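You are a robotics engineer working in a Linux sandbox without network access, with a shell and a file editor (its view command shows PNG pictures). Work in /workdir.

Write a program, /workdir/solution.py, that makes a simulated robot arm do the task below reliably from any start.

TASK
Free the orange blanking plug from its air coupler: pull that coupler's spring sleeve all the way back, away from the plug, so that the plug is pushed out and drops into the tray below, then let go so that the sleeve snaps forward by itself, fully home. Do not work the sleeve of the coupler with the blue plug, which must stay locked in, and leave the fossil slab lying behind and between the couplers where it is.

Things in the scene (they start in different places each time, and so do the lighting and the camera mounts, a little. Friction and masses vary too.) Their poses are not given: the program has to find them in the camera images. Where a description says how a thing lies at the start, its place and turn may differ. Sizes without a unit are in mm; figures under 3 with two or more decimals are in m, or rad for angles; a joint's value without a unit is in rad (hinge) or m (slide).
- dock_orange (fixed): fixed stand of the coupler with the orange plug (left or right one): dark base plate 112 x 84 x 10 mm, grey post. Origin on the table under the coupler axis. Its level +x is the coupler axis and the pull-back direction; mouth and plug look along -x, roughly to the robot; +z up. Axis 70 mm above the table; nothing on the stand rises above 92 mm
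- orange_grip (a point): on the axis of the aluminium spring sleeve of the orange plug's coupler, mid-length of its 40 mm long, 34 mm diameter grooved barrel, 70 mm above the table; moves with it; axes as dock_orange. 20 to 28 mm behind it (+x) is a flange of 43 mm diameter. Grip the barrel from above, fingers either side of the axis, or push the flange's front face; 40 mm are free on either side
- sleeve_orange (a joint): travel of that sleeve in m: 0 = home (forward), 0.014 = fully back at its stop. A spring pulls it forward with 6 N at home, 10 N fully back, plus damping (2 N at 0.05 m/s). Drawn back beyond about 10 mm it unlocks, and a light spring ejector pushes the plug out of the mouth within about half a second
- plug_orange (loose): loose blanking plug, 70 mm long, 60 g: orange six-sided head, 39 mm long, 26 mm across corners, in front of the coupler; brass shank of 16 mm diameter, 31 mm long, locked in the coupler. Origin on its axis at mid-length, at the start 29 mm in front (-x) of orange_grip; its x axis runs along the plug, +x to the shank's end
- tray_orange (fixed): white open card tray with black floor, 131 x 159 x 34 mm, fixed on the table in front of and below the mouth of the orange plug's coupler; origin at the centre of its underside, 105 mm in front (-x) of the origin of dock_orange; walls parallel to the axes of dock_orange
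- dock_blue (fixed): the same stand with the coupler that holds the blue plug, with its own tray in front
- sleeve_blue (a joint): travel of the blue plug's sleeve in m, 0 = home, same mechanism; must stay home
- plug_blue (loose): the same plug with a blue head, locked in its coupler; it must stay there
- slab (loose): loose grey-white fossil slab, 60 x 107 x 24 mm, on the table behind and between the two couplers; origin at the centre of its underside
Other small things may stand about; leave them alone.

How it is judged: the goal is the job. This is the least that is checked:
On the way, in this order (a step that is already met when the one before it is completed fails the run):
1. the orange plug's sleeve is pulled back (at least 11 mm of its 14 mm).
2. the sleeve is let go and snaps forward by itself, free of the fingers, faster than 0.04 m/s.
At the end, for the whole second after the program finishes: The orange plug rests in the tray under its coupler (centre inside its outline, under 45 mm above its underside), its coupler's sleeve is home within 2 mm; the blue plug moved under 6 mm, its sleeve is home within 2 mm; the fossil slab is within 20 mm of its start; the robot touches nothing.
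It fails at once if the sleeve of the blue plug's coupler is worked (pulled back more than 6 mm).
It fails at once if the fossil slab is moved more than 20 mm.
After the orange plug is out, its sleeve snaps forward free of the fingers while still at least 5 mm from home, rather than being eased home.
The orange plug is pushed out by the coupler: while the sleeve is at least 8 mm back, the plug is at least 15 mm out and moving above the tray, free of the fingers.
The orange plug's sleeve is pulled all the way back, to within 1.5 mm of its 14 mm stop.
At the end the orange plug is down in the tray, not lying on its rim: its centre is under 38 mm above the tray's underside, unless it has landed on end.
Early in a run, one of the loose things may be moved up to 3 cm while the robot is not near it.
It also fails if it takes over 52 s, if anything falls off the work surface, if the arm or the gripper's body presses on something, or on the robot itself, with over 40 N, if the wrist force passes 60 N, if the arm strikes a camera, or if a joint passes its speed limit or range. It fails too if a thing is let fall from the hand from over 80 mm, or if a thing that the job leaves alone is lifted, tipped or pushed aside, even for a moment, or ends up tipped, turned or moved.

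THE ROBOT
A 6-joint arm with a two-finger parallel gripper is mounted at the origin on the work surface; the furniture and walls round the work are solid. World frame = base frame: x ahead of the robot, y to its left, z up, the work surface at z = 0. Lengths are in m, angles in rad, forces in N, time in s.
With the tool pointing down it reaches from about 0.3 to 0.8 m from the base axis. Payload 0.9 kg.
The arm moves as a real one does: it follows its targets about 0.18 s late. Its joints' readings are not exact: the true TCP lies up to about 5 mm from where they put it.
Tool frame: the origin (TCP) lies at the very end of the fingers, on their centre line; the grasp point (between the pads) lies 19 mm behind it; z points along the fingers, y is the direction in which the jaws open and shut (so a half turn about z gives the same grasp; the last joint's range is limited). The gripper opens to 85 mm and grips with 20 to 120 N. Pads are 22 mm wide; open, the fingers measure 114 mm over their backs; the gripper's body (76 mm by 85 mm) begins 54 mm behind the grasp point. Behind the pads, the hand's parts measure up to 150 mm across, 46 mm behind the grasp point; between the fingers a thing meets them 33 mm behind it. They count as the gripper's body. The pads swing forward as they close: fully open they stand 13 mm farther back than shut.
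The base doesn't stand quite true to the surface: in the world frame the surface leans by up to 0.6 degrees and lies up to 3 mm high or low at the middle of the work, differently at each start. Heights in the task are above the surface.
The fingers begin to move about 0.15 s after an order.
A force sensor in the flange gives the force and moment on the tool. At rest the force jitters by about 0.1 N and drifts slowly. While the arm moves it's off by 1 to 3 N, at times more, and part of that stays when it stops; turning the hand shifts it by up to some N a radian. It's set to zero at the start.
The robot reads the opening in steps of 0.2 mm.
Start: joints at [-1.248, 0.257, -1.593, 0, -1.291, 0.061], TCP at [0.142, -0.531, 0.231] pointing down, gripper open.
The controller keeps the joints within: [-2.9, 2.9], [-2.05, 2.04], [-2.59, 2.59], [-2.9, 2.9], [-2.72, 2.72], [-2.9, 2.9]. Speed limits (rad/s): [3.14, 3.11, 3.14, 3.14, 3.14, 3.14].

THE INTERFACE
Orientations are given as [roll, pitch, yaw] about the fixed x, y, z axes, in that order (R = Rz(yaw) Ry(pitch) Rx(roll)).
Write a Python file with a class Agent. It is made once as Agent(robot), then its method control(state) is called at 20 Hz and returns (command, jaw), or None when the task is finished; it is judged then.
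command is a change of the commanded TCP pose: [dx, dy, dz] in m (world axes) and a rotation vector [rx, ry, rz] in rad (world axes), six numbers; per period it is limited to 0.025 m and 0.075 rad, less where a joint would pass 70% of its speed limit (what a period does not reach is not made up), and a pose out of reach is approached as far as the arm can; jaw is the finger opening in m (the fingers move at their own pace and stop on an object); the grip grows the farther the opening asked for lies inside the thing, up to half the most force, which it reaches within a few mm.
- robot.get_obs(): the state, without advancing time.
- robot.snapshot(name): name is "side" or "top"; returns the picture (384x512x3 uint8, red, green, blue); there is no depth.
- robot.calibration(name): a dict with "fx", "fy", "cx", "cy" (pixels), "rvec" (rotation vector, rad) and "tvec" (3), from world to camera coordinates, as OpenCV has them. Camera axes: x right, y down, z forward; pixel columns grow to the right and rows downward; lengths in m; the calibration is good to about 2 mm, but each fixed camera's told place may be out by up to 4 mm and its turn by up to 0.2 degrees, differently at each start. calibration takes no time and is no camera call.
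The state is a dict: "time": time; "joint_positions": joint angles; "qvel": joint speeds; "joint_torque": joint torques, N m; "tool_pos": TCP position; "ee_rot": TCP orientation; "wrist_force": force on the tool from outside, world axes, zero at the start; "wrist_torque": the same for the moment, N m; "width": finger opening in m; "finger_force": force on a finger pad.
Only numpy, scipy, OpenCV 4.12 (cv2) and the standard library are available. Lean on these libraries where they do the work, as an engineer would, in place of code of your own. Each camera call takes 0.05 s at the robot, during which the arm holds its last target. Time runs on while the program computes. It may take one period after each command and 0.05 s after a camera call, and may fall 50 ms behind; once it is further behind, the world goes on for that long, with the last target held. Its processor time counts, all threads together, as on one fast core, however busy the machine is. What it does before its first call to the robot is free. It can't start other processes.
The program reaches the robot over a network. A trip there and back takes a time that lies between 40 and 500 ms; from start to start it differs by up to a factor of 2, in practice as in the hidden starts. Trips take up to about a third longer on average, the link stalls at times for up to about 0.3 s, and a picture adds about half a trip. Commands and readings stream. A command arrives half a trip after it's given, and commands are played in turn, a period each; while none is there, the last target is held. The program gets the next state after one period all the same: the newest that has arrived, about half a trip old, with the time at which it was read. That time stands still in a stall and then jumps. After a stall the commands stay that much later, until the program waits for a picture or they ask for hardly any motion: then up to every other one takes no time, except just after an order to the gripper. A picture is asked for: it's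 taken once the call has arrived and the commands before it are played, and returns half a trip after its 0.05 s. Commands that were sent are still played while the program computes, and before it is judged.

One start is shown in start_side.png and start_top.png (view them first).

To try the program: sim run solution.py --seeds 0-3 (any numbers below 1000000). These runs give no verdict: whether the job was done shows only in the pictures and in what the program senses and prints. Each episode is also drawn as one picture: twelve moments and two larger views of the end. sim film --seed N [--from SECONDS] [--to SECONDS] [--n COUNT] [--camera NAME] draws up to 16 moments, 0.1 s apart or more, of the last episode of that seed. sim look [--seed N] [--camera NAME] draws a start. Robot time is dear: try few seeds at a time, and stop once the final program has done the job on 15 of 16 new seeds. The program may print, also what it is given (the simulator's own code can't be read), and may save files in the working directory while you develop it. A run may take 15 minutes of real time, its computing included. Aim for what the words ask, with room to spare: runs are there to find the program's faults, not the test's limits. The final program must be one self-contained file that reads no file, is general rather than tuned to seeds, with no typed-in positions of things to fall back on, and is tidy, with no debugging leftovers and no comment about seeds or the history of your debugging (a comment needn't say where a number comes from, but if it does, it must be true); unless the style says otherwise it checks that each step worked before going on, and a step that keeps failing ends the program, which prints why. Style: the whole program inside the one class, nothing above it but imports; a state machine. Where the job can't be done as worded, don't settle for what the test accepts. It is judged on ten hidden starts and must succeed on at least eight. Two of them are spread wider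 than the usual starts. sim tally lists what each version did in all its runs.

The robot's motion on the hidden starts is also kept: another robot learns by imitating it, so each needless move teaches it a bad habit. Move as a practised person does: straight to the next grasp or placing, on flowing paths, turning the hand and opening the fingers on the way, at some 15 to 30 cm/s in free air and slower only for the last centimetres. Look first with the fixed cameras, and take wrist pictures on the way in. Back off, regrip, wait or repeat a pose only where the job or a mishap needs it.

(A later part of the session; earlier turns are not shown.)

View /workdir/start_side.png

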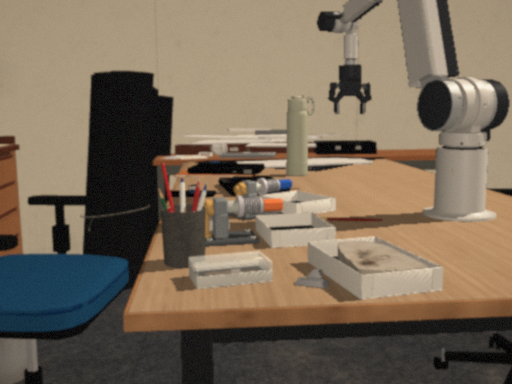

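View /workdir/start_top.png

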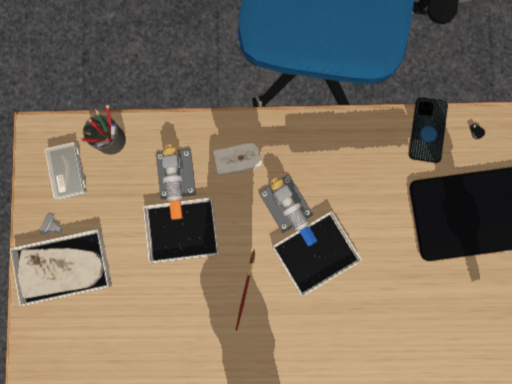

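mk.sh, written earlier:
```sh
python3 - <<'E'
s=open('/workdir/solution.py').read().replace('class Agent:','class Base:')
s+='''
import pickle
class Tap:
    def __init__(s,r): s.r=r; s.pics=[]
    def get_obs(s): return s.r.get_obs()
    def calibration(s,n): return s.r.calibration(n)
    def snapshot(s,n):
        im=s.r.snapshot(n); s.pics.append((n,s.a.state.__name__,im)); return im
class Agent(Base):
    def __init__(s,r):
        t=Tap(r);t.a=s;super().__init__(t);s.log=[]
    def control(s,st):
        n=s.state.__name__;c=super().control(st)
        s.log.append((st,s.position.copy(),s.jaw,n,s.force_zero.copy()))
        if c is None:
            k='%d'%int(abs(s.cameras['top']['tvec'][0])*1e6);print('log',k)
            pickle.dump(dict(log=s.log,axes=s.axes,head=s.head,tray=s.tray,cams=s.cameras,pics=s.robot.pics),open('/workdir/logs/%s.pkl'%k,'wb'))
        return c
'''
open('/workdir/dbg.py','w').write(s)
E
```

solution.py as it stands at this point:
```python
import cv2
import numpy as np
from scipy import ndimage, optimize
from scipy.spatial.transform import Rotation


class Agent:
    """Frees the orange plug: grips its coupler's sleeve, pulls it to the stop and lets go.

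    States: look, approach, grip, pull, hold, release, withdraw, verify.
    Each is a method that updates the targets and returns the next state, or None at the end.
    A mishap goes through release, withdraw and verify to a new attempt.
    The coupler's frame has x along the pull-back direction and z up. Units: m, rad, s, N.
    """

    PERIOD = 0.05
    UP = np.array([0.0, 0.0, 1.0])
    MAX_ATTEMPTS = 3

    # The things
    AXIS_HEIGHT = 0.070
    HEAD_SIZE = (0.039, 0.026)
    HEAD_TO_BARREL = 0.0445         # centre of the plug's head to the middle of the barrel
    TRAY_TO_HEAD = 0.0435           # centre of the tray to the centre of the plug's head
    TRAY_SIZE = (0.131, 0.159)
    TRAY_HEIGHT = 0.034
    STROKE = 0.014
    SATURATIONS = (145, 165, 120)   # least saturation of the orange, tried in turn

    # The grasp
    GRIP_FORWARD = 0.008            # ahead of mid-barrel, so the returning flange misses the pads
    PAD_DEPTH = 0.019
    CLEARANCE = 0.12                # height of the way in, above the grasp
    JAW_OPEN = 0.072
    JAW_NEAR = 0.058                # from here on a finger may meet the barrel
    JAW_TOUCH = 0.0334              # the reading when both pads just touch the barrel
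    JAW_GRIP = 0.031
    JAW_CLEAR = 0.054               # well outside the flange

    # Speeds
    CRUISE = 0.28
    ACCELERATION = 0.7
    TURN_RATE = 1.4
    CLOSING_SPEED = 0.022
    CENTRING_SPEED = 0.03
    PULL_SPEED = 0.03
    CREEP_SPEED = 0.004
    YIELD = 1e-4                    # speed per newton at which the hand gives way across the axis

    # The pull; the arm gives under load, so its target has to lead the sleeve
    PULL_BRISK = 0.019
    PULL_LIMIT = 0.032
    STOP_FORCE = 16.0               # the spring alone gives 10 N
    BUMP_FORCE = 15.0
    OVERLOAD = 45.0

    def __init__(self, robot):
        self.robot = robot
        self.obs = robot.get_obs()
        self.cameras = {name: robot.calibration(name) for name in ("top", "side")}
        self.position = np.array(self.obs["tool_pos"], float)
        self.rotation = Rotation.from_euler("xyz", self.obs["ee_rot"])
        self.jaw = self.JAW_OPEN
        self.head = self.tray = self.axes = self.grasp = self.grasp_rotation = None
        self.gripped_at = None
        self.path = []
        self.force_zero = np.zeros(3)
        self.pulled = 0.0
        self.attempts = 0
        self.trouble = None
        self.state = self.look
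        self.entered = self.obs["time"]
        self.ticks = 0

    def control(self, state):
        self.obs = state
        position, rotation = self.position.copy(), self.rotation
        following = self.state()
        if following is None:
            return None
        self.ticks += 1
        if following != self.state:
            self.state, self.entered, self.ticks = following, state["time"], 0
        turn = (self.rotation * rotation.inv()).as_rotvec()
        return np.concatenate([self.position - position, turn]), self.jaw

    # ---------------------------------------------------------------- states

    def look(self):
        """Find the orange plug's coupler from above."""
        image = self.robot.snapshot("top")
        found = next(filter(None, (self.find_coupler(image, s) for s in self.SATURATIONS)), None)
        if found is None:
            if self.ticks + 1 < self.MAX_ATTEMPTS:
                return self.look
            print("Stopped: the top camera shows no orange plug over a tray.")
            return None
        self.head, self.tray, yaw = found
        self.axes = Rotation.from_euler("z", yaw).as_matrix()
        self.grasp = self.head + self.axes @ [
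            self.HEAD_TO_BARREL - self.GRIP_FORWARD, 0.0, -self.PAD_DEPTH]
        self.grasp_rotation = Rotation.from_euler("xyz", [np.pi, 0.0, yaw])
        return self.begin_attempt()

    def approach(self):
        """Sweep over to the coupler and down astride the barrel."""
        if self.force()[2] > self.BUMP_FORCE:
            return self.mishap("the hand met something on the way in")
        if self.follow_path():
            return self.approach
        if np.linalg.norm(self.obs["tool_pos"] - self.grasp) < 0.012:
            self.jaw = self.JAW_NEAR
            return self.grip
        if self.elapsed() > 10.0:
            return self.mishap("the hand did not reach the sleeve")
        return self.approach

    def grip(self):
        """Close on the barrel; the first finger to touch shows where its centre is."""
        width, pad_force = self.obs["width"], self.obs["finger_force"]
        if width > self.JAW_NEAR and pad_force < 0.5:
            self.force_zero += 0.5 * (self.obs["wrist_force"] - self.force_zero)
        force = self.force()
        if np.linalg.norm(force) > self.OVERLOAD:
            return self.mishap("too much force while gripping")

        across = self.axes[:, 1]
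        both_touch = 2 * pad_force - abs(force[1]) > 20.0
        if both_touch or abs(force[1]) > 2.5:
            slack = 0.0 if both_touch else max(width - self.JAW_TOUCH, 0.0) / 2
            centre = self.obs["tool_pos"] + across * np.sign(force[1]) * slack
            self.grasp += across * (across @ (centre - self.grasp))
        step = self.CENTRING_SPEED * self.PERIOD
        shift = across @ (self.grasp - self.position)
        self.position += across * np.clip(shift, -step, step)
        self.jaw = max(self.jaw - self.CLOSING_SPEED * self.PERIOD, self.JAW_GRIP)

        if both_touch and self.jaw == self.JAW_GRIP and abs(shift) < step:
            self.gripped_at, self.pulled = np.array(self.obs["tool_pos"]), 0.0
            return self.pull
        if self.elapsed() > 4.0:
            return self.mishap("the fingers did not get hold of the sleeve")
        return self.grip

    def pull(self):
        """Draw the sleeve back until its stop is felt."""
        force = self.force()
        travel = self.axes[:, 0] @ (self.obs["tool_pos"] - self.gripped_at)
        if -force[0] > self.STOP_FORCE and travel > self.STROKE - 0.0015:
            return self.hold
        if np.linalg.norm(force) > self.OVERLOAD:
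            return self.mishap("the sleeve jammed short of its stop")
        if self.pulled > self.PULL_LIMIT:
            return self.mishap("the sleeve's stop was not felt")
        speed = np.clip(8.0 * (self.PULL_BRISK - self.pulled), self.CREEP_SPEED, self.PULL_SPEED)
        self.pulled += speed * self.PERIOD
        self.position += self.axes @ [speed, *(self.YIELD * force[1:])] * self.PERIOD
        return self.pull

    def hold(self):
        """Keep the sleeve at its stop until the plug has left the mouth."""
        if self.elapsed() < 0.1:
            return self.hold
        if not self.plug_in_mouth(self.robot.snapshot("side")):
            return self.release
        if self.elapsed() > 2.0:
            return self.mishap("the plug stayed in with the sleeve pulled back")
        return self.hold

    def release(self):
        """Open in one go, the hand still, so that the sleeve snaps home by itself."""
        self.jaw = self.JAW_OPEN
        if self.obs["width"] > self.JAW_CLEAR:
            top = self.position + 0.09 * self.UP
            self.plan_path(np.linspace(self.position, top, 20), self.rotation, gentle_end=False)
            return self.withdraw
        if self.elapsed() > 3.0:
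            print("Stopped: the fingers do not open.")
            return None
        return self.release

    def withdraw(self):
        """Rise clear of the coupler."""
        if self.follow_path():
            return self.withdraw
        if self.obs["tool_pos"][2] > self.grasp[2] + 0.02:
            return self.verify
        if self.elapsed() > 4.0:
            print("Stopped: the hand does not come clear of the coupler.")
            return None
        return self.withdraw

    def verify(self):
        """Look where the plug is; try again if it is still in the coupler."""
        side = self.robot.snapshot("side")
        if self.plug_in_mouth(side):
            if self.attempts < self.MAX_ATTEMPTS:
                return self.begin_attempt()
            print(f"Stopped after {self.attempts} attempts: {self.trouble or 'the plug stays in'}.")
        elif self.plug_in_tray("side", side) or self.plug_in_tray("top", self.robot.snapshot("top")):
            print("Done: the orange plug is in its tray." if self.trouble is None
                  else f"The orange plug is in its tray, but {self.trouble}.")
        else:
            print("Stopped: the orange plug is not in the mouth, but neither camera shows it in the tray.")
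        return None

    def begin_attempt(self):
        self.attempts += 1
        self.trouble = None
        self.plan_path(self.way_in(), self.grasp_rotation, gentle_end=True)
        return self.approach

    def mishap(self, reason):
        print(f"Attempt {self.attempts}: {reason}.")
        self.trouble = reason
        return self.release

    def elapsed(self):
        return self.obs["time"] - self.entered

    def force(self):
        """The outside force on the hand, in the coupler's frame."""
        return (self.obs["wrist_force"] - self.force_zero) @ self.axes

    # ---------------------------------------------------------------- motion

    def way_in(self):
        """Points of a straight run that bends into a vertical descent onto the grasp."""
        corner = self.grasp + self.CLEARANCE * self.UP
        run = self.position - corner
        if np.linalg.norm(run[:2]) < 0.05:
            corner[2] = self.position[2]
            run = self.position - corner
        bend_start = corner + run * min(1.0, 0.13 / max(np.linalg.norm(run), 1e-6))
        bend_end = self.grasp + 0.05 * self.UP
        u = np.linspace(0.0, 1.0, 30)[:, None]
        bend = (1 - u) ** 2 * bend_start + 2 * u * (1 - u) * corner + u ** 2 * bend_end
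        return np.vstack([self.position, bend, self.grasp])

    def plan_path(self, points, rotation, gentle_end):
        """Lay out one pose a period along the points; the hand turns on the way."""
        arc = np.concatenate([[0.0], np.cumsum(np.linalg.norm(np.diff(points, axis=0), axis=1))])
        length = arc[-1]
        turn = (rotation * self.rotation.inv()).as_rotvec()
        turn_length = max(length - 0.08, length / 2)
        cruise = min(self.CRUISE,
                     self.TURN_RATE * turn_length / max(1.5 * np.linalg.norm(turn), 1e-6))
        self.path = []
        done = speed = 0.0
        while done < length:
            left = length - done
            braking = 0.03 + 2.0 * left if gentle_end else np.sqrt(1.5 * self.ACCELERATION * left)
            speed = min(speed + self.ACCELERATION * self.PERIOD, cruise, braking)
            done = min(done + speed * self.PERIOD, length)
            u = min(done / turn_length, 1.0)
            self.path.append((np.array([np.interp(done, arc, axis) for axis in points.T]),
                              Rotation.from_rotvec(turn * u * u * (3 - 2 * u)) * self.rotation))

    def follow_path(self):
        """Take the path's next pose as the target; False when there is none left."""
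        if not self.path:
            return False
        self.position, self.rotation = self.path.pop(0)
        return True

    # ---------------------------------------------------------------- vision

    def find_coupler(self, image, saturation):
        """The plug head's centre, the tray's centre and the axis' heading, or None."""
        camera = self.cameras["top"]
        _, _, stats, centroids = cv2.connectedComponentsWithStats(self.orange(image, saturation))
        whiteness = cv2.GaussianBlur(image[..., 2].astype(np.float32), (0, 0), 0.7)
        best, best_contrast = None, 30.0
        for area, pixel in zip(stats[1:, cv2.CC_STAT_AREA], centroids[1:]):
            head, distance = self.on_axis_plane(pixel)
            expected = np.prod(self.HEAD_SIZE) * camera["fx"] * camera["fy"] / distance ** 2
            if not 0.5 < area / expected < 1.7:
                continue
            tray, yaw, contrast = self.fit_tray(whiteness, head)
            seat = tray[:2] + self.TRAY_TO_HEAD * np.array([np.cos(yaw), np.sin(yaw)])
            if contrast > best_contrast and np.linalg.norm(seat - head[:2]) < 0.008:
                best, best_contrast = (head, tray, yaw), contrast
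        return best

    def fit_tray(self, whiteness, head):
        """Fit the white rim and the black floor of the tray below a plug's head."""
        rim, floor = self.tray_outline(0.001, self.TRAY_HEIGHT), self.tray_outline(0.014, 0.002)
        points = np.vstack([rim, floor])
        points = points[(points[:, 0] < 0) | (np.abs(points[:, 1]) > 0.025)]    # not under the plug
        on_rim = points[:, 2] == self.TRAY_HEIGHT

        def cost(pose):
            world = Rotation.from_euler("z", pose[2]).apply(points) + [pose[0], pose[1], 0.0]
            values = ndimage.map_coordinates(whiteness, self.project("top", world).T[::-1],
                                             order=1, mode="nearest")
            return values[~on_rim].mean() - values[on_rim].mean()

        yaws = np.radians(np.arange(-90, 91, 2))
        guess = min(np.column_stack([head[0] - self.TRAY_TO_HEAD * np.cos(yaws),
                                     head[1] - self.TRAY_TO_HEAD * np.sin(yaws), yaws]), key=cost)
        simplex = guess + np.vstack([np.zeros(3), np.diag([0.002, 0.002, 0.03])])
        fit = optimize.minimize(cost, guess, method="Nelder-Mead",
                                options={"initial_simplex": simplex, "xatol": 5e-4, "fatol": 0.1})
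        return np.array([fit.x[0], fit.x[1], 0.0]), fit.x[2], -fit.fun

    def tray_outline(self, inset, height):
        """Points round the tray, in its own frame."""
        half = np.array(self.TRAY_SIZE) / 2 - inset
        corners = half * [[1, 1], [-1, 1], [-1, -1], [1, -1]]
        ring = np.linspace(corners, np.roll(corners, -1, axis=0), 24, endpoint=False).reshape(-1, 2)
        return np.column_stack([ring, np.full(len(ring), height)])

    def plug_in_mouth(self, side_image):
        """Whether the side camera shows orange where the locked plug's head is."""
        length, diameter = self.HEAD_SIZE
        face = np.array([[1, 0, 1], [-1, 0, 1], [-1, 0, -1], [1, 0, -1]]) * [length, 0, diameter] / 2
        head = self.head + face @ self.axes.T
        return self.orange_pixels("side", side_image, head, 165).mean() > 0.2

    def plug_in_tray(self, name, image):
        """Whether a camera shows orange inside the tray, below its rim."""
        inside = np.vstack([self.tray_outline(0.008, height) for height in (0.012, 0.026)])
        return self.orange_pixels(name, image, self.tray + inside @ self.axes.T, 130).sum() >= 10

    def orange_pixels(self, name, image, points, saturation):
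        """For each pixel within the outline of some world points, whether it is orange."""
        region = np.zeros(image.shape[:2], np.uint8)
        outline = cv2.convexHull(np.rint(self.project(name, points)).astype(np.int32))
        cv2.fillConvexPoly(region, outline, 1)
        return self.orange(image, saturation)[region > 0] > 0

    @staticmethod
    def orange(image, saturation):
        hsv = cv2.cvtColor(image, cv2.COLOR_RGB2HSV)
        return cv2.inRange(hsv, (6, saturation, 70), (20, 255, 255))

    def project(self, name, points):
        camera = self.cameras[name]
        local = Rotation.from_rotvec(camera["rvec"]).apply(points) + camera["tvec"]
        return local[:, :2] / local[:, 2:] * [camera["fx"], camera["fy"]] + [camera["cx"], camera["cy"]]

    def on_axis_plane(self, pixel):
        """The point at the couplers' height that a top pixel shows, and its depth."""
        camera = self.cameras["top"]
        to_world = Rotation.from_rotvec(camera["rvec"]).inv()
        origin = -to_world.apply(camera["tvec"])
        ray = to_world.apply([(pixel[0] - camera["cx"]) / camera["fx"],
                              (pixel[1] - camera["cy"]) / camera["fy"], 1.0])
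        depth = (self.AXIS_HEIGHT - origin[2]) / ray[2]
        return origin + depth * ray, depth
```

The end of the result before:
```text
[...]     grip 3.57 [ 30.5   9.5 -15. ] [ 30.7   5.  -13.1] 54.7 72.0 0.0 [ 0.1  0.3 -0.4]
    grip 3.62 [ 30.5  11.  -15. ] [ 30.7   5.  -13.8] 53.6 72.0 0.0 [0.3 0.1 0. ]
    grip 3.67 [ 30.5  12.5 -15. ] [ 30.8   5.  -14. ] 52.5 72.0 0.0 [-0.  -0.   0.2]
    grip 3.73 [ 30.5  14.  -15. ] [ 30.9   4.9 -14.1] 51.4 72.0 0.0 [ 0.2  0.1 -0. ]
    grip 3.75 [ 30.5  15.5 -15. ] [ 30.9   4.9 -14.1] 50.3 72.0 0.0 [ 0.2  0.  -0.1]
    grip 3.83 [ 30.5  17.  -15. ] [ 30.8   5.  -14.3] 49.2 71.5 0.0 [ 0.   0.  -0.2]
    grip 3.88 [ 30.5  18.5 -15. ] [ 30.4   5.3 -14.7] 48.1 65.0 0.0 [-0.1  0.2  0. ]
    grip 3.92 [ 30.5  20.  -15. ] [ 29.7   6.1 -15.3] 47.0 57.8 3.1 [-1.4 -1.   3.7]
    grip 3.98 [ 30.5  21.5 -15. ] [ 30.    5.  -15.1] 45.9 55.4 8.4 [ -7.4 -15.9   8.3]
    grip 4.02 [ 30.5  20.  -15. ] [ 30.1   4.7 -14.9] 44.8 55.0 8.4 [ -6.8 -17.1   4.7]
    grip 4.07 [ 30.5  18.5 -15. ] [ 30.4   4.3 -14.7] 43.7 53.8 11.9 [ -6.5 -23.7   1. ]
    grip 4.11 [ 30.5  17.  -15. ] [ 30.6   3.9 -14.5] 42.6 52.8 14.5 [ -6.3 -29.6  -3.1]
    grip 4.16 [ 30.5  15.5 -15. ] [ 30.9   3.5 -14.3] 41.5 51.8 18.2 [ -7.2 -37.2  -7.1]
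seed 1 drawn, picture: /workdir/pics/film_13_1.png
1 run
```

```bash
cd /workdir; python3 - <<'E'
s=open('solution.py').read()
def rep(a,b):
    global s
    assert a in s,a
    s=s.replace(a,b)
rep('''            return self.mishap("the hand met something on the way in")
''','''            return self.mishap("the hand met something on the way in")
        self.track_force_zero()
''')
rep('''        if width > self.JAW_NEAR and pad_force < 0.5:
            self.force_zero += 0.5 * (self.obs["wrist_force"] - self.force_zero)
''','''        if width > self.JAW_NEAR and pad_force < 0.5:
            self.track_force_zero()
''')
rep('''        if both_touch or abs(force[1]) > 2.5:
''','''        one_touches = pad_force > 1.0 and abs(force[1]) > 2.5
        if both_touch or one_touches:
''')
rep('''        self.jaw = max(self.jaw - self.CLOSING_SPEED * self.PERIOD, self.JAW_GRIP)
''','''        if both_touch or abs(force[1]) < self.BUMP_FORCE:
            self.jaw = max(self.jaw - self.CLOSING_SPEED * self.PERIOD, self.JAW_GRIP)
''')
rep('''    def force(self):
''','''    def track_force_zero(self):
        """Follow the force sensor's offset while the hand touches nothing."""
        self.force_zero += 0.2 * (self.obs["wrist_force"] - self.force_zero)

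    def force(self):
''')
rep('JAW_NEAR = 0.058','JAW_NEAR = 0.059')
rep('if self.elapsed() > 4.0:\n            return self.mishap("the fingers','if self.elapsed() > 5.0:\n            return self.mishap("the fingers')
rep('''        self.trouble = None
        self.state = self.look''','''        self.trouble = None
        self.state = self.look''')
open('solution.py','w').write(s)
E
sh mk.sh; cp dbg.py stress.py; cat >> stress.py <<'E'
    def begin_attempt(s):
        if s.attempts==0: s.grasp=s.grasp+s.axes@[-.006,.005,.004]
        return super().begin_attempt()
E
sim run stress.py --seeds 1; python3 b.py -v logs/9842.pkl | sed -n '8,48p;$p'; python3 b.py logs/9842.pkl
```

```text
seed 1: ran (10.72 s)
  peaks (forces smoothed over 0.04 s; joint_speed as a share of its limit): {'wrist_N': 23.3, 'joint_speed': 0.26}
  printed:
    Done: the orange plug is in its tray.
    log 9842
seed 1 drawn, picture: /workdir/pics/film_14_1.png
1 run
grip 3.73 cmd [0. 0. 0.] tcp [ 0.4 -0.1  0.9] j 51.3 w 72.0 ff 0.0 F [ 0.3  0.1 -0.1]
grip 3.75 cmd [0. 0. 0.] tcp [ 0.4 -0.1  0.9] j 50.2 w 72.0 ff 0.0 F [ 0.4  0.  -0.2]
grip 3.83 cmd [0. 0. 0.] tcp [ 0.4 -0.1  0.8] j 49.1 w 71.5 ff 0.0 F [ 0.1  0.1 -0.4]
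grip 3.88 cmd [0. 0. 0.] tcp [ 0.4 -0.1  0.8] j 48.0 w 65.0 ff 0.0 F [ 0.1  0.5 -0.1]
grip 3.92 cmd [0. 0. 0.] tcp [ 0.4 -0.1  0.7] j 46.9 w 58.1 ff 0.0 F [ 0.  -0.2  0.1]
grip 3.98 cmd [0. 0. 0.] tcp [ 0.4 -0.   0.7] j 45.8 w 56.4 ff 0.0 F [-0.1  0.1  0.1]
grip 4.02 cmd [-0.  -1.5  0. ] tcp [ 0.4 -0.2  0.7] j 44.7 w 55.7 ff 1.6 F [-2.1 -3.1  2.2]
grip 4.07 cmd [-0. -3.  0.] tcp [ 0.5 -0.7  0.8] j 43.6 w 54.7 ff 2.5 F [-1.4 -4.9  4.2]
grip 4.11 cmd [-0.  -4.5  0. ] tcp [ 0.5 -1.2  0.8] j 42.5 w 53.8 ff 3.6 F [-1.6 -7.1  5.7]
grip 4.16 cmd [-0. -6.  0.] tcp [ 0.6 -1.7  0.9] j 41.4 w 52.6 ff 4.3 F [-2.2 -8.9  7.6]
grip 4.22 cmd [-0.  -7.5  0. ] tcp [ 0.6 -2.3  1. ] j 40.3 w 51.1 ff 7.9 F [ -3.7 -14.8  10.6]
grip 4.28 cmd [-0. -9.  0.] tcp [ 0.6 -2.9  1.1] j 40.3 w 49.9 ff 8.7 F [ -4.  -16.3  13.7]
grip 4.32 cmd [ -0.  -10.5   0. ] tcp [ 0.5 -3.3  1.2] j 39.2 w 49.2 ff 6.6 F [ -3.5 -13.2  13.7]
grip 4.38 cmd [ -0.  -11.1   0. ] tcp [ 0.6 -3.9  1.4] j 39.2 w 47.8 ff 10.1 F [ -5.7 -18.8  15.9]
grip 4.42 cmd [ -0.  -11.2   0. ] tcp [ 0.6 -4.4  1.5] j 38.1 w 47.0 ff 7.2 F [ -4.8 -14.4  13.5]
grip 4.47 cmd [ -0.  -11.2   0. ] tcp [ 0.6 -5.1  1.8] j 38.1 w 45.6 ff 8.2 F [ -4.7 -15.8  11.7]
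grip 4.52 cmd [ -0.  -11.4   0. ] tcp [ 0.6 -5.7  1.9] j 37.0 w 44.9 ff 4.2 F [-1.7 -8.8  7.9]
grip 4.57 cmd [ -0.  -11.4   0. ] tcp [ 0.6 -6.3  1.6] j 35.9 w 43.7 ff 3.3 F [-1.  -6.7  5.9]
grip 4.62 cmd [ -0.  -11.4   0. ] tcp [ 0.6 -7.   1.1] j 34.8 w 42.2 ff 5.2 F [-1.4 -9.1  8.2]
grip 4.67 cmd [ -0.  -11.4   0. ] tcp [ 0.5 -7.5  0.6] j 33.7 w 41.0 ff 4.3 F [-0.5 -7.3  6.1]
grip 4.72 cmd [ -0.  -11.4   0. ] tcp [ 0.2 -8.   0.1] j 32.6 w 40.3 ff 1.1 F [ 0.7 -2.   2. ]
grip 4.78 cmd [ -0.  -11.4   0. ] tcp [-0.5 -8.2 -0.5] j 31.5 w 39.8 ff 1.9 F [ 0.3 -2.3  2.4]
grip 4.83 cmd [ -0.  -11.4   0. ] tcp [-0.9 -8.8 -0.8] j 31.0 w 39.1 ff 0.0 F [0.1 0.2 0.6]
grip 4.87 cmd [ -0.  -11.4   0. ] tcp [-1.1 -9.  -0.9] j 31.0 w 39.1 ff 0.0 F [ 0.1 -0.2  0.5]
grip 4.90 cmd [ -0.  -11.4   0. ] tcp [-1.1 -9.4 -0.9] j 31.0 w 38.2 ff 0.0 F [-0.5 -0.1  0.8]
grip 4.95 cmd [ -0.  -11.4   0. ] tcp [ -0.9 -10.   -0.7] j 31.0 w 38.2 ff 0.0 F [-0.5 -0.6  0.4]
grip 5.03 cmd [ -0.  -11.4   0. ] tcp [ -0.5 -10.7  -0.3] j 31.0 w 36.5 ff 0.0 F [-0.4 -0.4  0.4]
grip 5.08 cmd [ -0.  -11.4   0. ] tcp [ -0.3 -10.9  -0. ] j 31.0 w 35.5 ff 0.0 F [-0.5 -0.1  0.3]
grip 5.12 cmd [ -0.  -11.4   0. ] tcp [ -0.2 -11.1   0.1] j 31.0 w 34.3 ff 0.0 F [-0.2 -0.3  0.7]
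grip 5.17 cmd [ -0.  -11.2   0. ] tcp [ -0.2 -11.2   0.2] j 31.0 w 33.4 ff 14.9 F [-0.7  0.4  2.4]
pull 5.22 cmd [  1.5 -11.2   0. ] tcp [ -0.2 -11.2   0.3] j 31.0 w 33.1 ff 26.2 F [-0.6  1.1  1.1]
pull 5.27 cmd [  3.  -11.2   0. ] tcp [ -0.2 -11.2   0.4] j 31.0 w 32.6 ff 50.2 F [-1.2  1.8  2.5]
pull 5.32 cmd [  4.5 -11.2   0. ] tcp [ -0.2 -11.2   0.4] j 31.0 w 32.4 ff 59.4 F [-1.2  1.5  3.5]
pull 5.38 cmd [  6.  -11.2   0. ] tcp [ -0.2 -11.2   0.4] j 31.0 w 32.4 ff 59.4 F [-1.3  1.5  2.8]
pull 5.42 cmd [  7.5 -11.1   0.1] tcp [ -0.2 -11.2   0.4] j 31.0 w 32.4 ff 59.4 F [-1.1  1.5  2.9]
pull 5.47 cmd [  9.  -11.1   0.1] tcp [ -0.2 -11.2   0.4] j 31.0 w 32.4 ff 59.4 F [-1.3  1.7  3.1]
pull 5.53 cmd [ 10.5 -11.1   0.1] tcp [ -0.2 -11.2   0.4] j 31.0 w 32.4 ff 59.4 F [-1.   1.3  3.1]
pull 5.57 cmd [ 12.  -11.1   0.1] tcp [ -0.2 -11.2   0.4] j 31.0 w 32.4 ff 59.4 F [-1.1  1.7  3.4]
pull 5.62 cmd [ 13.5 -11.1   0.1] tcp [ -0.2 -11.2   0.4] j 31.0 w 32.4 ff 59.3 F [-1.7  1.9  0.9]
pull 5.67 cmd [ 15.  -11.1   0.1] tcp [ -0.2 -11.2   0.4] j 31.0 w 32.4 ff 59.5 F [-3.4  3.4  3.1]
pull 5.72 cmd [ 16.5 -11.1   0.2] tcp [ -0.2 -11.2   0.4] j 31.0 w 32.4 ff 59.9 F [-6.3  5.5  6.4]
    [('side', 'hold', 0.0, 66), ('side', 'verify', 0.0, 59)]
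9842.pkl head [ 387.6 -229.9] yaw 15 t [0.  0.3 3.4 5.2 6.8 7.4 8.1 8.8] 
   off [ -0.2 -11.2   0.3] w 32.4 travel 14.3 Fhold [-20.7  -0.5   7.4] rel [[36.0, 0.0, -0.2], [42.0, 0.0, -0.3], [49.0, 0.0, -0.1], [57.0, 0.0, -0.5]] 
    [('side', 'hold', 0.0, 66), ('side', 'verify', 0.0, 59)]
```

```bash
cd /workdir; python3 - <<'E'
s=open('solution.py').read()
a=s.index('        side = self.robot.snapshot("side")\n        if self.plug_in_mouth(side)');b=s.index('    def begin_attempt')
s=s[:a]+'''        side = self.robot.snapshot("side")
        if self.plug_in_mouth(side):
            self.trouble = self.trouble or "the plug is still in the coupler"
        elif (self.plug_in_tray("side", side)
              or self.plug_in_tray("top", self.robot.snapshot("top"))):
            print("Done: the orange plug is in its tray." if self.trouble is None
                  else f"The orange plug is in its tray, but {self.trouble}.")
            return None
        elif self.trouble is None:
            print("Stopped: the plug has left the mouth, but neither camera shows it in the tray.")
            return None
        if self.attempts < self.MAX_ATTEMPTS:
            return self.begin_attempt()
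        print(f"Stopped after {self.attempts} attempts: {self.trouble}.")
        return None

    # ---------------------------------------------------------------- shared by the states

'''+s[b:]
s=s.replace('''travel > self.STROKE - 0.0015:
''','''travel > self.STROKE - 0.0015:
            print(f"Sleeve at its stop after {1000 * travel:.1f} mm.")
''')
open('solution.py','w').write(s)
E
sim run solution.py --seeds 100-105
```

```text
seed 100: ran (11.22 s)
  peaks (forces smoothed over 0.04 s; joint_speed as a share of its limit): {'wrist_N': 24.08, 'joint_speed': 0.22}
  printed:
    Sleeve at its stop after 14.1 mm.
    Done: the orange plug is in its tray.
seed 101: ran (11.11 s)
  peaks (forces smoothed over 0.04 s; joint_speed as a share of its limit): {'wrist_N': 24.95, 'joint_speed': 0.19}
  printed:
    Sleeve at its stop after 14.0 mm.
    Done: the orange plug is in its tray.
seed 102: ran (11.17 s)
  peaks (forces smoothed over 0.04 s; joint_speed as a share of its limit): {'wrist_N': 27.66, 'joint_speed': 0.24}
  printed:
    Sleeve at its stop after 14.2 mm.
    Done: the orange plug is in its tray.
seed 103: ran (10.59 s)
  peaks (forces smoothed over 0.04 s; joint_speed as a share of its limit): {'wrist_N': 23.61, 'joint_speed': 0.23}
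  printed:
    Sleeve at its stop after 14.2 mm.
    Done: the orange plug is in its tray.
seed 104: ran (12.3 s)
  peaks (forces smoothed over 0.04 s; joint_speed as a share of its limit): {'wrist_N': 24.65, 'joint_speed': 0.23}
  printed:
    Sleeve at its stop after 14.2 mm.
    Done: the orange plug is in its tray.
seed 105: ran (11.78 s)
  peaks (forces smoothed over 0.04 s; joint_speed as a share of its limit): {'wrist_N': 26.67, 'joint_speed': 0.23}
  printed:
    Sleeve at its stop after 14.2 mm.
    Done: the orange plug is in its tray.
seed 100 drawn, picture: /workdir/pics/film_20_100.png
seed 101 drawn, picture: /workdir/pics/film_20_101.png
seed 102 drawn, picture: /workdir/pics/film_20_102.png
seed 103 drawn, picture: /workdir/pics/film_20_103.png
seed 104 drawn, picture: /workdir/pics/film_20_104.png
seed 105 drawn, picture: /workdir/pics/film_20_105.png
6 run
```

```bash
cd /workdir; cat > e.py <<'E'
import cv2,sys,glob,numpy as np
L=[]
for s in sys.argv[1:]:
    im=cv2.imread(glob.glob('pics/film_*_%s.png'%s)[0])[675:]
    t=im[110:350,120:500];c=cv2.resize(im[170:330,760:1020],(390,240),interpolation=cv2.INTER_CUBIC)
    x=np.hstack([t,c]);x=np.clip(x*1.3,0,255).astype(np.uint8);cv2.putText(x,s,(4,20),0,.7,(0,255,0),2);L.append(x)
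cv2.imwrite('T.png',np.vstack([np.hstack(L[i:i+2]) for i in range(0,len(L),2)]))
E
python3 e.py 100 101 102 103 104 105; sim film --seed 104 --from 8.0 --to 9.5 --n 16 --camera side
```

View /workdir/T.png

```text
picture: /workdir/pics/part_0_104.png
```

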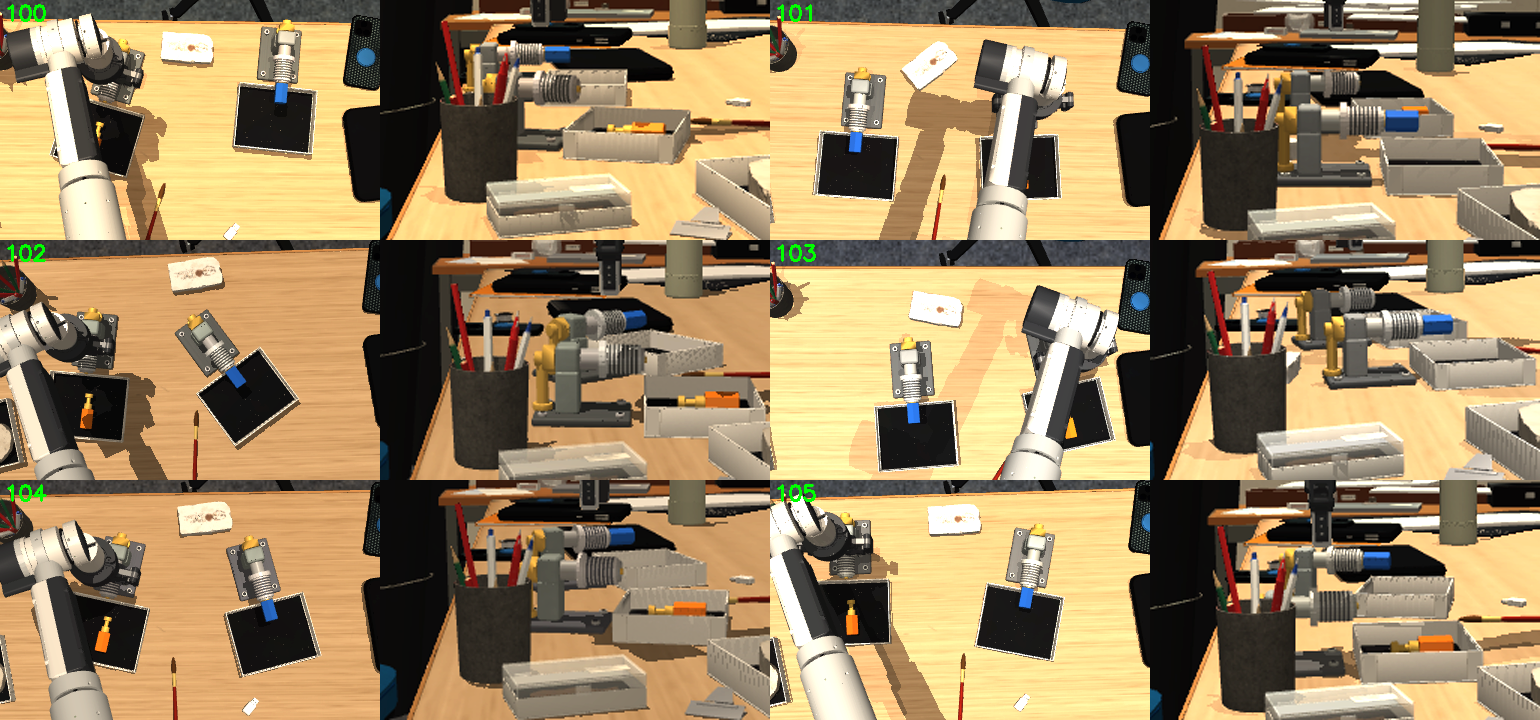

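View /workdir/pics/part_0_104.png

```bash
cd /workdir; sim run solution.py --seeds 106-115 | grep -v drawn; python3 e.py $(seq 106 115); sim tally
```

View /workdir/T.png

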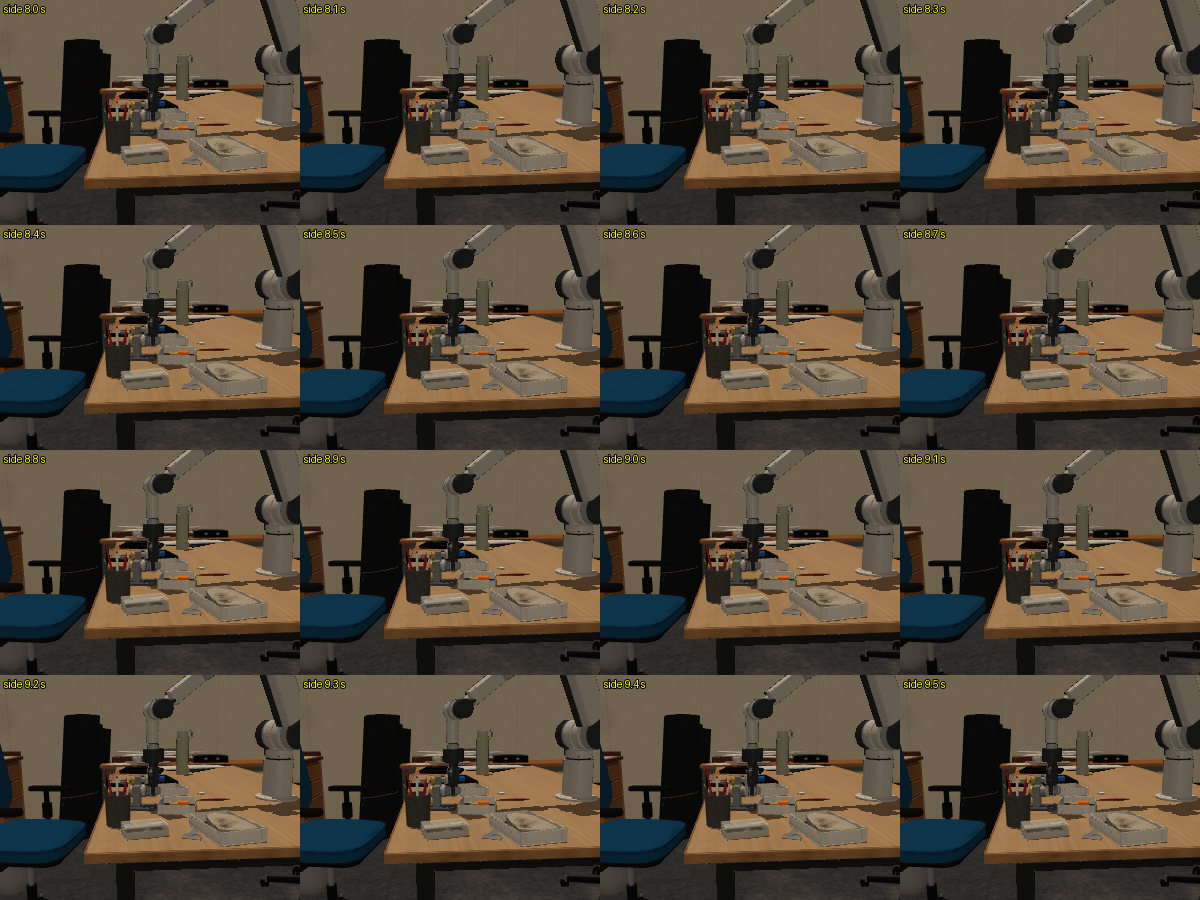

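```text
seed 106: ran (10.57 s)
  peaks (forces smoothed over 0.04 s; joint_speed as a share of its limit): {'wrist_N': 24.22, 'joint_speed': 0.18}
  printed:
    Sleeve at its stop after 14.1 mm.
    Done: the orange plug is in its tray.
seed 107: ran (11.83 s)
  peaks (forces smoothed over 0.04 s; joint_speed as a share of its limit): {'wrist_N': 24.68, 'joint_speed': 0.26}
  printed:
    Sleeve at its stop after 14.1 mm.
    Done: the orange plug is in its tray.
seed 108: ran (11.18 s)
  peaks (forces smoothed over 0.04 s; joint_speed as a share of its limit): {'wrist_N': 25.03, 'joint_speed': 0.22}
  printed:
    Sleeve at its stop after 14.0 mm.
    Done: the orange plug is in its tray.
seed 109: ran (11.57 s)
  peaks (forces smoothed over 0.04 s; joint_speed as a share of its limit): {'wrist_N': 24.76, 'joint_speed': 0.17}
  printed:
    Sleeve at its stop after 14.0 mm.
    Stopped: the plug has left the mouth, but neither camera shows it in the tray.
seed 110: ran (10.74 s)
  peaks (forces smoothed over 0.04 s; joint_speed as a share of its limit): {'wrist_N': 25.32, 'joint_speed': 0.17}
  printed:
    Sleeve at its stop after 14.2 mm.
    Done: the orange plug is in its tray.
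seed 111: ran (11.15 s)
  peaks (forces smoothed over 0.04 s; joint_speed as a share of its limit): {'wrist_N': 25.0, 'joint_speed': 0.22}
  printed:
    Sleeve at its stop after 14.1 mm.
    Done: the orange plug is in its tray.
seed 112: ran (11.63 s)
  peaks (forces smoothed over 0.04 s; joint_speed as a share of its limit): {'wrist_N': 34.17, 'joint_speed': 0.23}
  printed:
    Sleeve at its stop after 14.3 mm.
    Done: the orange plug is in its tray.
seed 113: ran (11.47 s)
  peaks (forces smoothed over 0.04 s; joint_speed as a share of its limit): {'wrist_N': 25.08, 'joint_speed': 0.22}
  printed:
    Sleeve at its stop after 14.1 mm.
    Done: the orange plug is in its tray.
seed 114: ran (10.04 s)
  peaks (forces smoothed over 0.04 s; joint_speed as a share of its limit): {'wrist_N': 23.04, 'joint_speed': 0.17}
  printed:
    Sleeve at its stop after 14.2 mm.
    Done: the orange plug is in its tray.
seed 115: ran (10.99 s)
  peaks (forces smoothed over 0.04 s; joint_speed as a share of its limit): {'wrist_N': 24.81, 'joint_speed': 0.2}
  printed:
    Sleeve at its stop after 14.1 mm.
    Done: the orange plug is in its tray.
10 run
version 1, probe.py: 4 runs, on seeds 0-3; peak wrist force 0 N, highest fall 0 mm, largest shift of a thing to be left alone 0 mm
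version 2, exp.py: 2 runs, on seeds 0-1; peak wrist force 31 N, highest fall 22 mm, largest shift of a thing to be left alone 0 mm
version 3, dbg.py: 3 runs, on seeds 2-4; peak wrist force 39 N, highest fall 16 mm, largest shift of a thing to be left alone 0 mm
version 4, stress.py: 3 runs, on seeds 0-2; peak wrist force 61 N, highest fall 23 mm, largest shift of a thing to be left alone 0 mm
version 5, stress.py: 1 runs, on seeds 1; peak wrist force 61 N, highest fall 0 mm, largest shift of a thing to be left alone 0 mm
version 6, stress.py: 1 runs, on seeds 1; peak wrist force 23 N, highest fall 18 mm, largest shift of a thing to be left alone 0 mm
version 7, solution.py as it stands: 16 runs, on seeds 100-115; peak wrist force 34 N, highest fall 23 mm, largest shift of a thing to be left alone 0 mm
```

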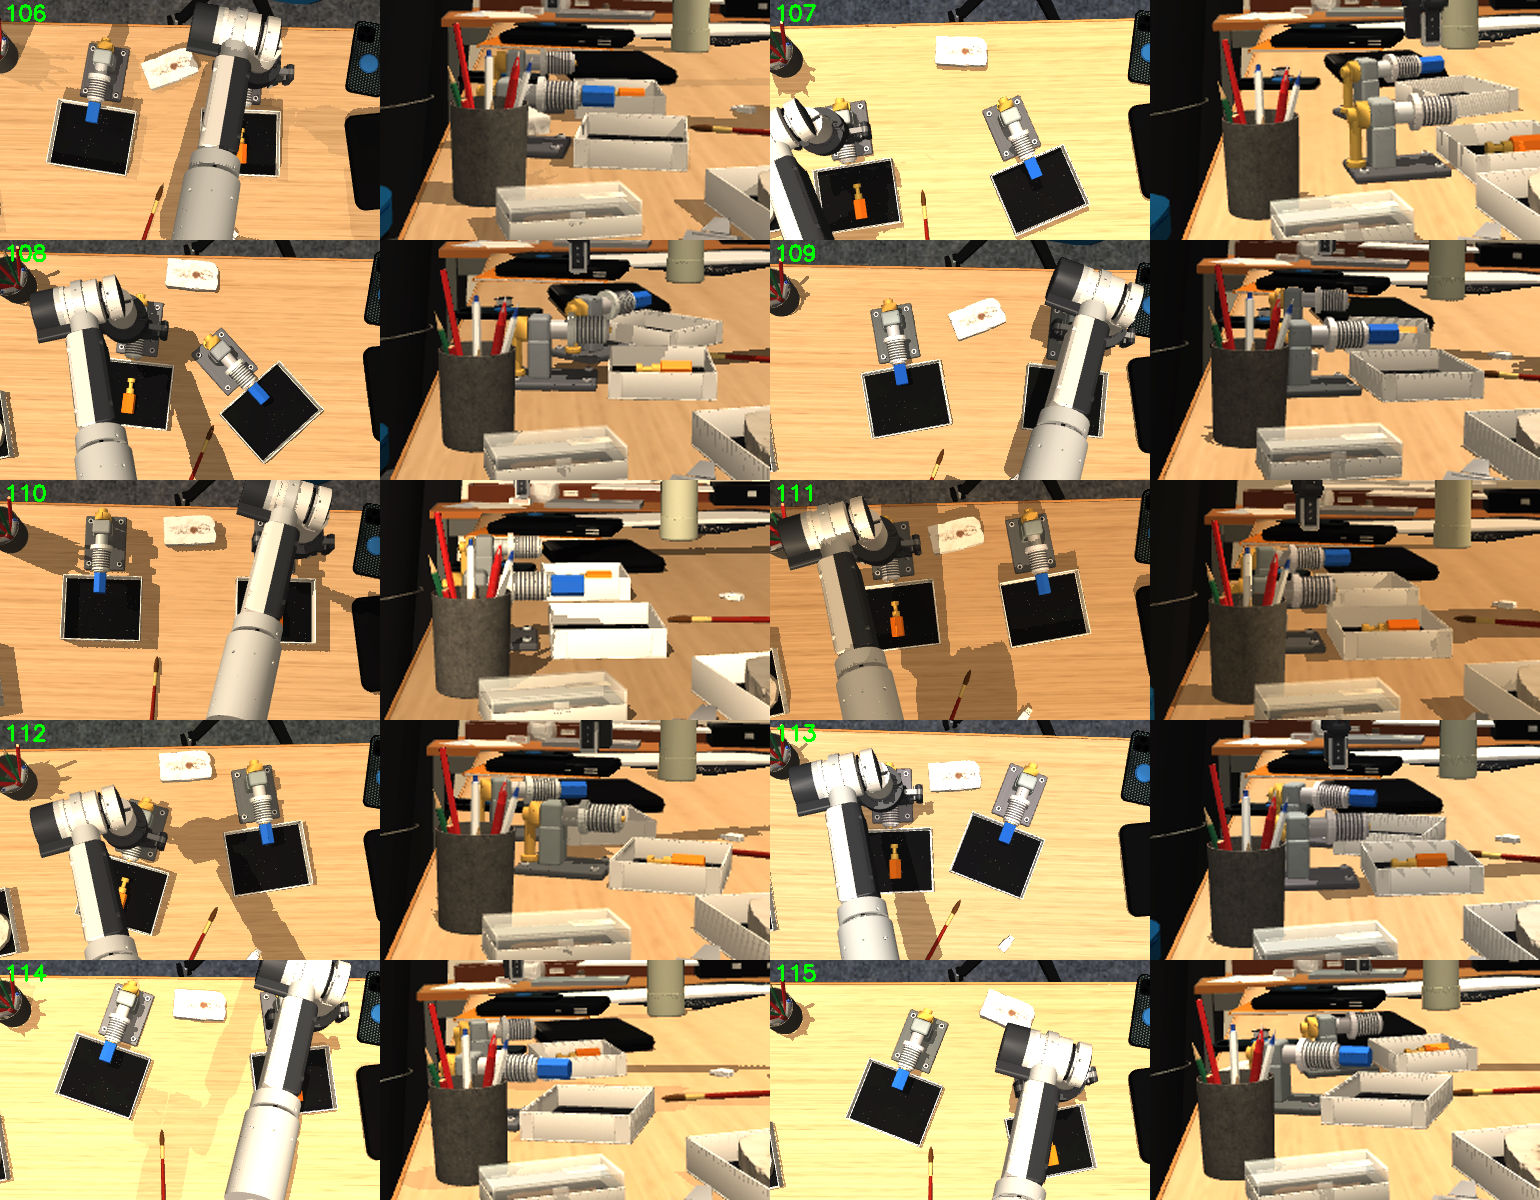

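```bash
cd /workdir; python3 -c "
import cv2,glob
im=cv2.imread(glob.glob('pics/film_*_109.png')[0])[675:]
cv2.imwrite('T.png',cv2.resize(im[190:270,840:970],None,fx=8,fy=8,interpolation=cv2.INTER_CUBIC))"; sed -n 1,215p solution.py
```

View /workdir/T.png

```text
import cv2
import numpy as np
from scipy import ndimage, optimize
from scipy.spatial.transform import Rotation


class Agent:
    """Frees the orange plug: grips its coupler's sleeve, pulls it to the stop and lets go.

    States: look, approach, grip, pull, hold, release, withdraw, verify.
    Each is a method that updates the targets and returns the next state, or None at the end.
    A mishap goes through release, withdraw and verify to a new attempt.
    The coupler's frame has x along the pull-back direction and z up. Units: m, rad, s, N.
    """

    PERIOD = 0.05
    UP = np.array([0.0, 0.0, 1.0])
    MAX_ATTEMPTS = 3

    # The things
    AXIS_HEIGHT = 0.070
    HEAD_SIZE = (0.039, 0.026)
    HEAD_TO_BARREL = 0.0445         # centre of the plug's head to the middle of the barrel
    TRAY_TO_HEAD = 0.0435           # centre of the tray to the centre of the plug's head
    TRAY_SIZE = (0.131, 0.159)
    TRAY_HEIGHT = 0.034
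    STROKE = 0.014
    SATURATIONS = (145, 165, 120)   # least saturation of the orange, tried in turn

    # The grasp
    GRIP_FORWARD = 0.008            # ahead of mid-barrel, so the returning flange misses the pads
    PAD_DEPTH = 0.019
    CLEARANCE = 0.12                # height of the way in, above the grasp
    JAW_OPEN = 0.072
    JAW_NEAR = 0.059                # from here on a finger may meet the barrel
    JAW_TOUCH = 0.0334              # the reading when both pads just touch the barrel
    JAW_GRIP = 0.031
    JAW_CLEAR = 0.054               # well outside the flange

    # Speeds
    CRUISE = 0.28
    ACCELERATION = 0.7
    TURN_RATE = 1.4
    CLOSING_SPEED = 0.022
    CENTRING_SPEED = 0.03
    PULL_SPEED = 0.03
    CREEP_SPEED = 0.004
    YIELD = 1e-4                    # speed per newton at which the hand gives way across the axis

    # The pull; the arm gives under load, so its target has to lead the sleeve
    PULL_BRISK = 0.019
    PULL_LIMIT = 0.032
    STOP_FORCE = 16.0               # the spring alone gives 10 N
    BUMP_FORCE = 15.0
    OVERLOAD = 45.0

    def __init__(self, robot):
        self.robot = robot
        self.obs = robot.get_obs()
        self.cameras = {name: robot.calibration(name) for name in ("top", "side")}
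        self.position = np.array(self.obs["tool_pos"], float)
        self.rotation = Rotation.from_euler("xyz", self.obs["ee_rot"])
        self.jaw = self.JAW_OPEN
        self.head = self.tray = self.axes = self.grasp = self.grasp_rotation = None
        self.gripped_at = None
        self.path = []
        self.force_zero = np.zeros(3)
        self.pulled = 0.0
        self.attempts = 0
        self.trouble = None
        self.state = self.look
        self.entered = self.obs["time"]
        self.ticks = 0

    def control(self, state):
        self.obs = state
        position, rotation = self.position.copy(), self.rotation
        following = self.state()
        if following is None:
            return None
        self.ticks += 1
        if following != self.state:
            self.state, self.entered, self.ticks = following, state["time"], 0
        turn = (self.rotation * rotation.inv()).as_rotvec()
        return np.concatenate([self.position - position, turn]), self.jaw

    # ---------------------------------------------------------------- states

    def look(self):
        """Find the orange plug's coupler from above."""
        image = self.robot.snapshot("top")
        found = next(filter(None, (self.find_coupler(image, s) for s in self.SATURATIONS)), None)
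        if found is None:
            if self.ticks + 1 < self.MAX_ATTEMPTS:
                return self.look
            print("Stopped: the top camera shows no orange plug over a tray.")
            return None
        self.head, self.tray, yaw = found
        self.axes = Rotation.from_euler("z", yaw).as_matrix()
        self.grasp = self.head + self.axes @ [
            self.HEAD_TO_BARREL - self.GRIP_FORWARD, 0.0, -self.PAD_DEPTH]
        self.grasp_rotation = Rotation.from_euler("xyz", [np.pi, 0.0, yaw])
        return self.begin_attempt()

    def approach(self):
        """Sweep over to the coupler and down astride the barrel."""
        if self.force()[2] > self.BUMP_FORCE:
            return self.mishap("the hand met something on the way in")
        self.track_force_zero()
        if self.follow_path():
            return self.approach
        if np.linalg.norm(self.obs["tool_pos"] - self.grasp) < 0.012:
            self.jaw = self.JAW_NEAR
            return self.grip
        if self.elapsed() > 10.0:
            return self.mishap("the hand did not reach the sleeve")
        return self.approach

    def grip(self):
        """Close on the barrel; the first finger to touch shows where its centre is."""
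        width, pad_force = self.obs["width"], self.obs["finger_force"]
        if width > self.JAW_NEAR and pad_force < 0.5:
            self.track_force_zero()
        force = self.force()
        if np.linalg.norm(force) > self.OVERLOAD:
            return self.mishap("too much force while gripping")

        across = self.axes[:, 1]
        both_touch = 2 * pad_force - abs(force[1]) > 20.0
        one_touches = pad_force > 1.0 and abs(force[1]) > 2.5
        if both_touch or one_touches:
            slack = 0.0 if both_touch else max(width - self.JAW_TOUCH, 0.0) / 2
            centre = self.obs["tool_pos"] + across * np.sign(force[1]) * slack
            self.grasp += across * (across @ (centre - self.grasp))
        step = self.CENTRING_SPEED * self.PERIOD
        shift = across @ (self.grasp - self.position)
        self.position += across * np.clip(shift, -step, step)
        if both_touch or abs(force[1]) < self.BUMP_FORCE:
            self.jaw = max(self.jaw - self.CLOSING_SPEED * self.PERIOD, self.JAW_GRIP)

        if both_touch and self.jaw == self.JAW_GRIP and abs(shift) < step:
            self.gripped_at, self.pulled = np.array(self.obs["tool_pos"]), 0.0
            return self.pull
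        if self.elapsed() > 5.0:
            return self.mishap("the fingers did not get hold of the sleeve")
        return self.grip

    def pull(self):
        """Draw the sleeve back until its stop is felt."""
        force = self.force()
        travel = self.axes[:, 0] @ (self.obs["tool_pos"] - self.gripped_at)
        if -force[0] > self.STOP_FORCE and travel > self.STROKE - 0.0015:
            print(f"Sleeve at its stop after {1000 * travel:.1f} mm.")
            return self.hold
        if np.linalg.norm(force) > self.OVERLOAD:
            return self.mishap("the sleeve jammed short of its stop")
        if self.pulled > self.PULL_LIMIT:
            return self.mishap("the sleeve's stop was not felt")
        speed = np.clip(8.0 * (self.PULL_BRISK - self.pulled), self.CREEP_SPEED, self.PULL_SPEED)
        self.pulled += speed * self.PERIOD
        self.position += self.axes @ [speed, *(self.YIELD * force[1:])] * self.PERIOD
        return self.pull

    def hold(self):
        """Keep the sleeve at its stop until the plug has left the mouth."""
        if self.elapsed() < 0.1:
            return self.hold
        if not self.plug_in_mouth(self.robot.snapshot("side")):
            return self.release
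        if self.elapsed() > 2.0:
            return self.mishap("the plug stayed in with the sleeve pulled back")
        return self.hold

    def release(self):
        """Open in one go, the hand still, so that the sleeve snaps home by itself."""
        self.jaw = self.JAW_OPEN
        if self.obs["width"] > self.JAW_CLEAR:
            top = self.position + 0.09 * self.UP
            self.plan_path(np.linspace(self.position, top, 20), self.rotation, gentle_end=False)
            return self.withdraw
        if self.elapsed() > 3.0:
            print("Stopped: the fingers do not open.")
            return None
        return self.release

    def withdraw(self):
        """Rise clear of the coupler."""
        if self.follow_path():
            return self.withdraw
        if self.obs["tool_pos"][2] > self.grasp[2] + 0.02:
            return self.verify
        if self.elapsed() > 4.0:
            print("Stopped: the hand does not come clear of the coupler.")
            return None
        return self.withdraw

    def verify(self):
        """Look where the plug is; try again if it is still in the coupler."""
        side = self.robot.snapshot("side")
        if self.plug_in_mouth(side):
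            self.trouble = self.trouble or "the plug is still in the coupler"
        elif (self.plug_in_tray("side", side)
              or self.plug_in_tray("top", self.robot.snapshot("top"))):
            print("Done: the orange plug is in its tray." if self.trouble is None
                  else f"The orange plug is in its tray, but {self.trouble}.")
            return None
        elif self.trouble is None:
            print("Stopped: the plug has left the mouth, but neither camera shows it in the tray.")
            return None
        if self.attempts < self.MAX_ATTEMPTS:
            return self.begin_attempt()
        print(f"Stopped after {self.attempts} attempts: {self.trouble}.")
        return None

    # ---------------------------------------------------------------- shared by the states
```

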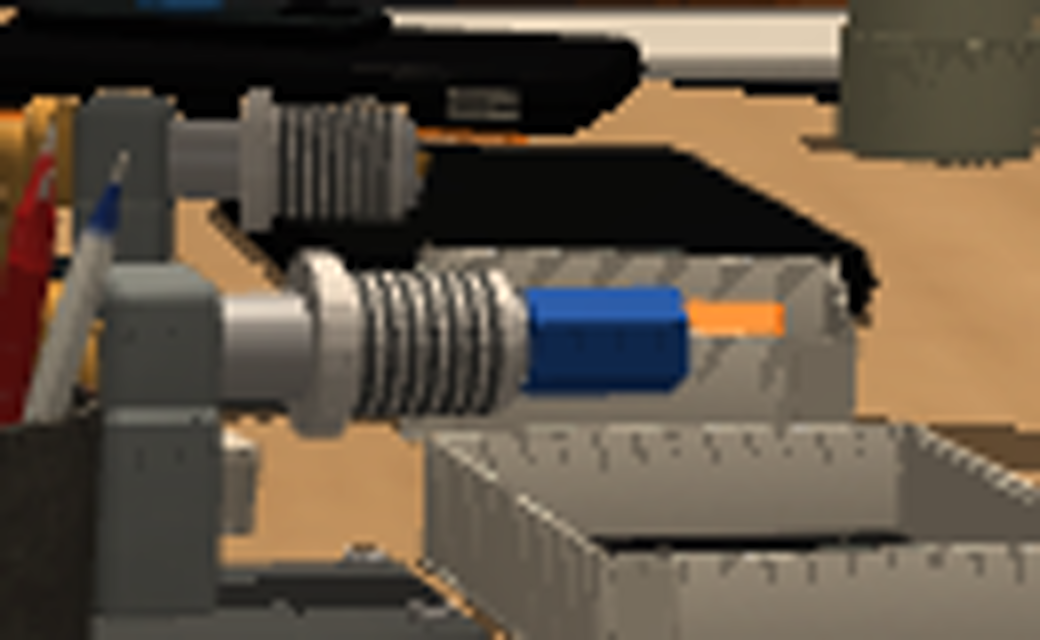

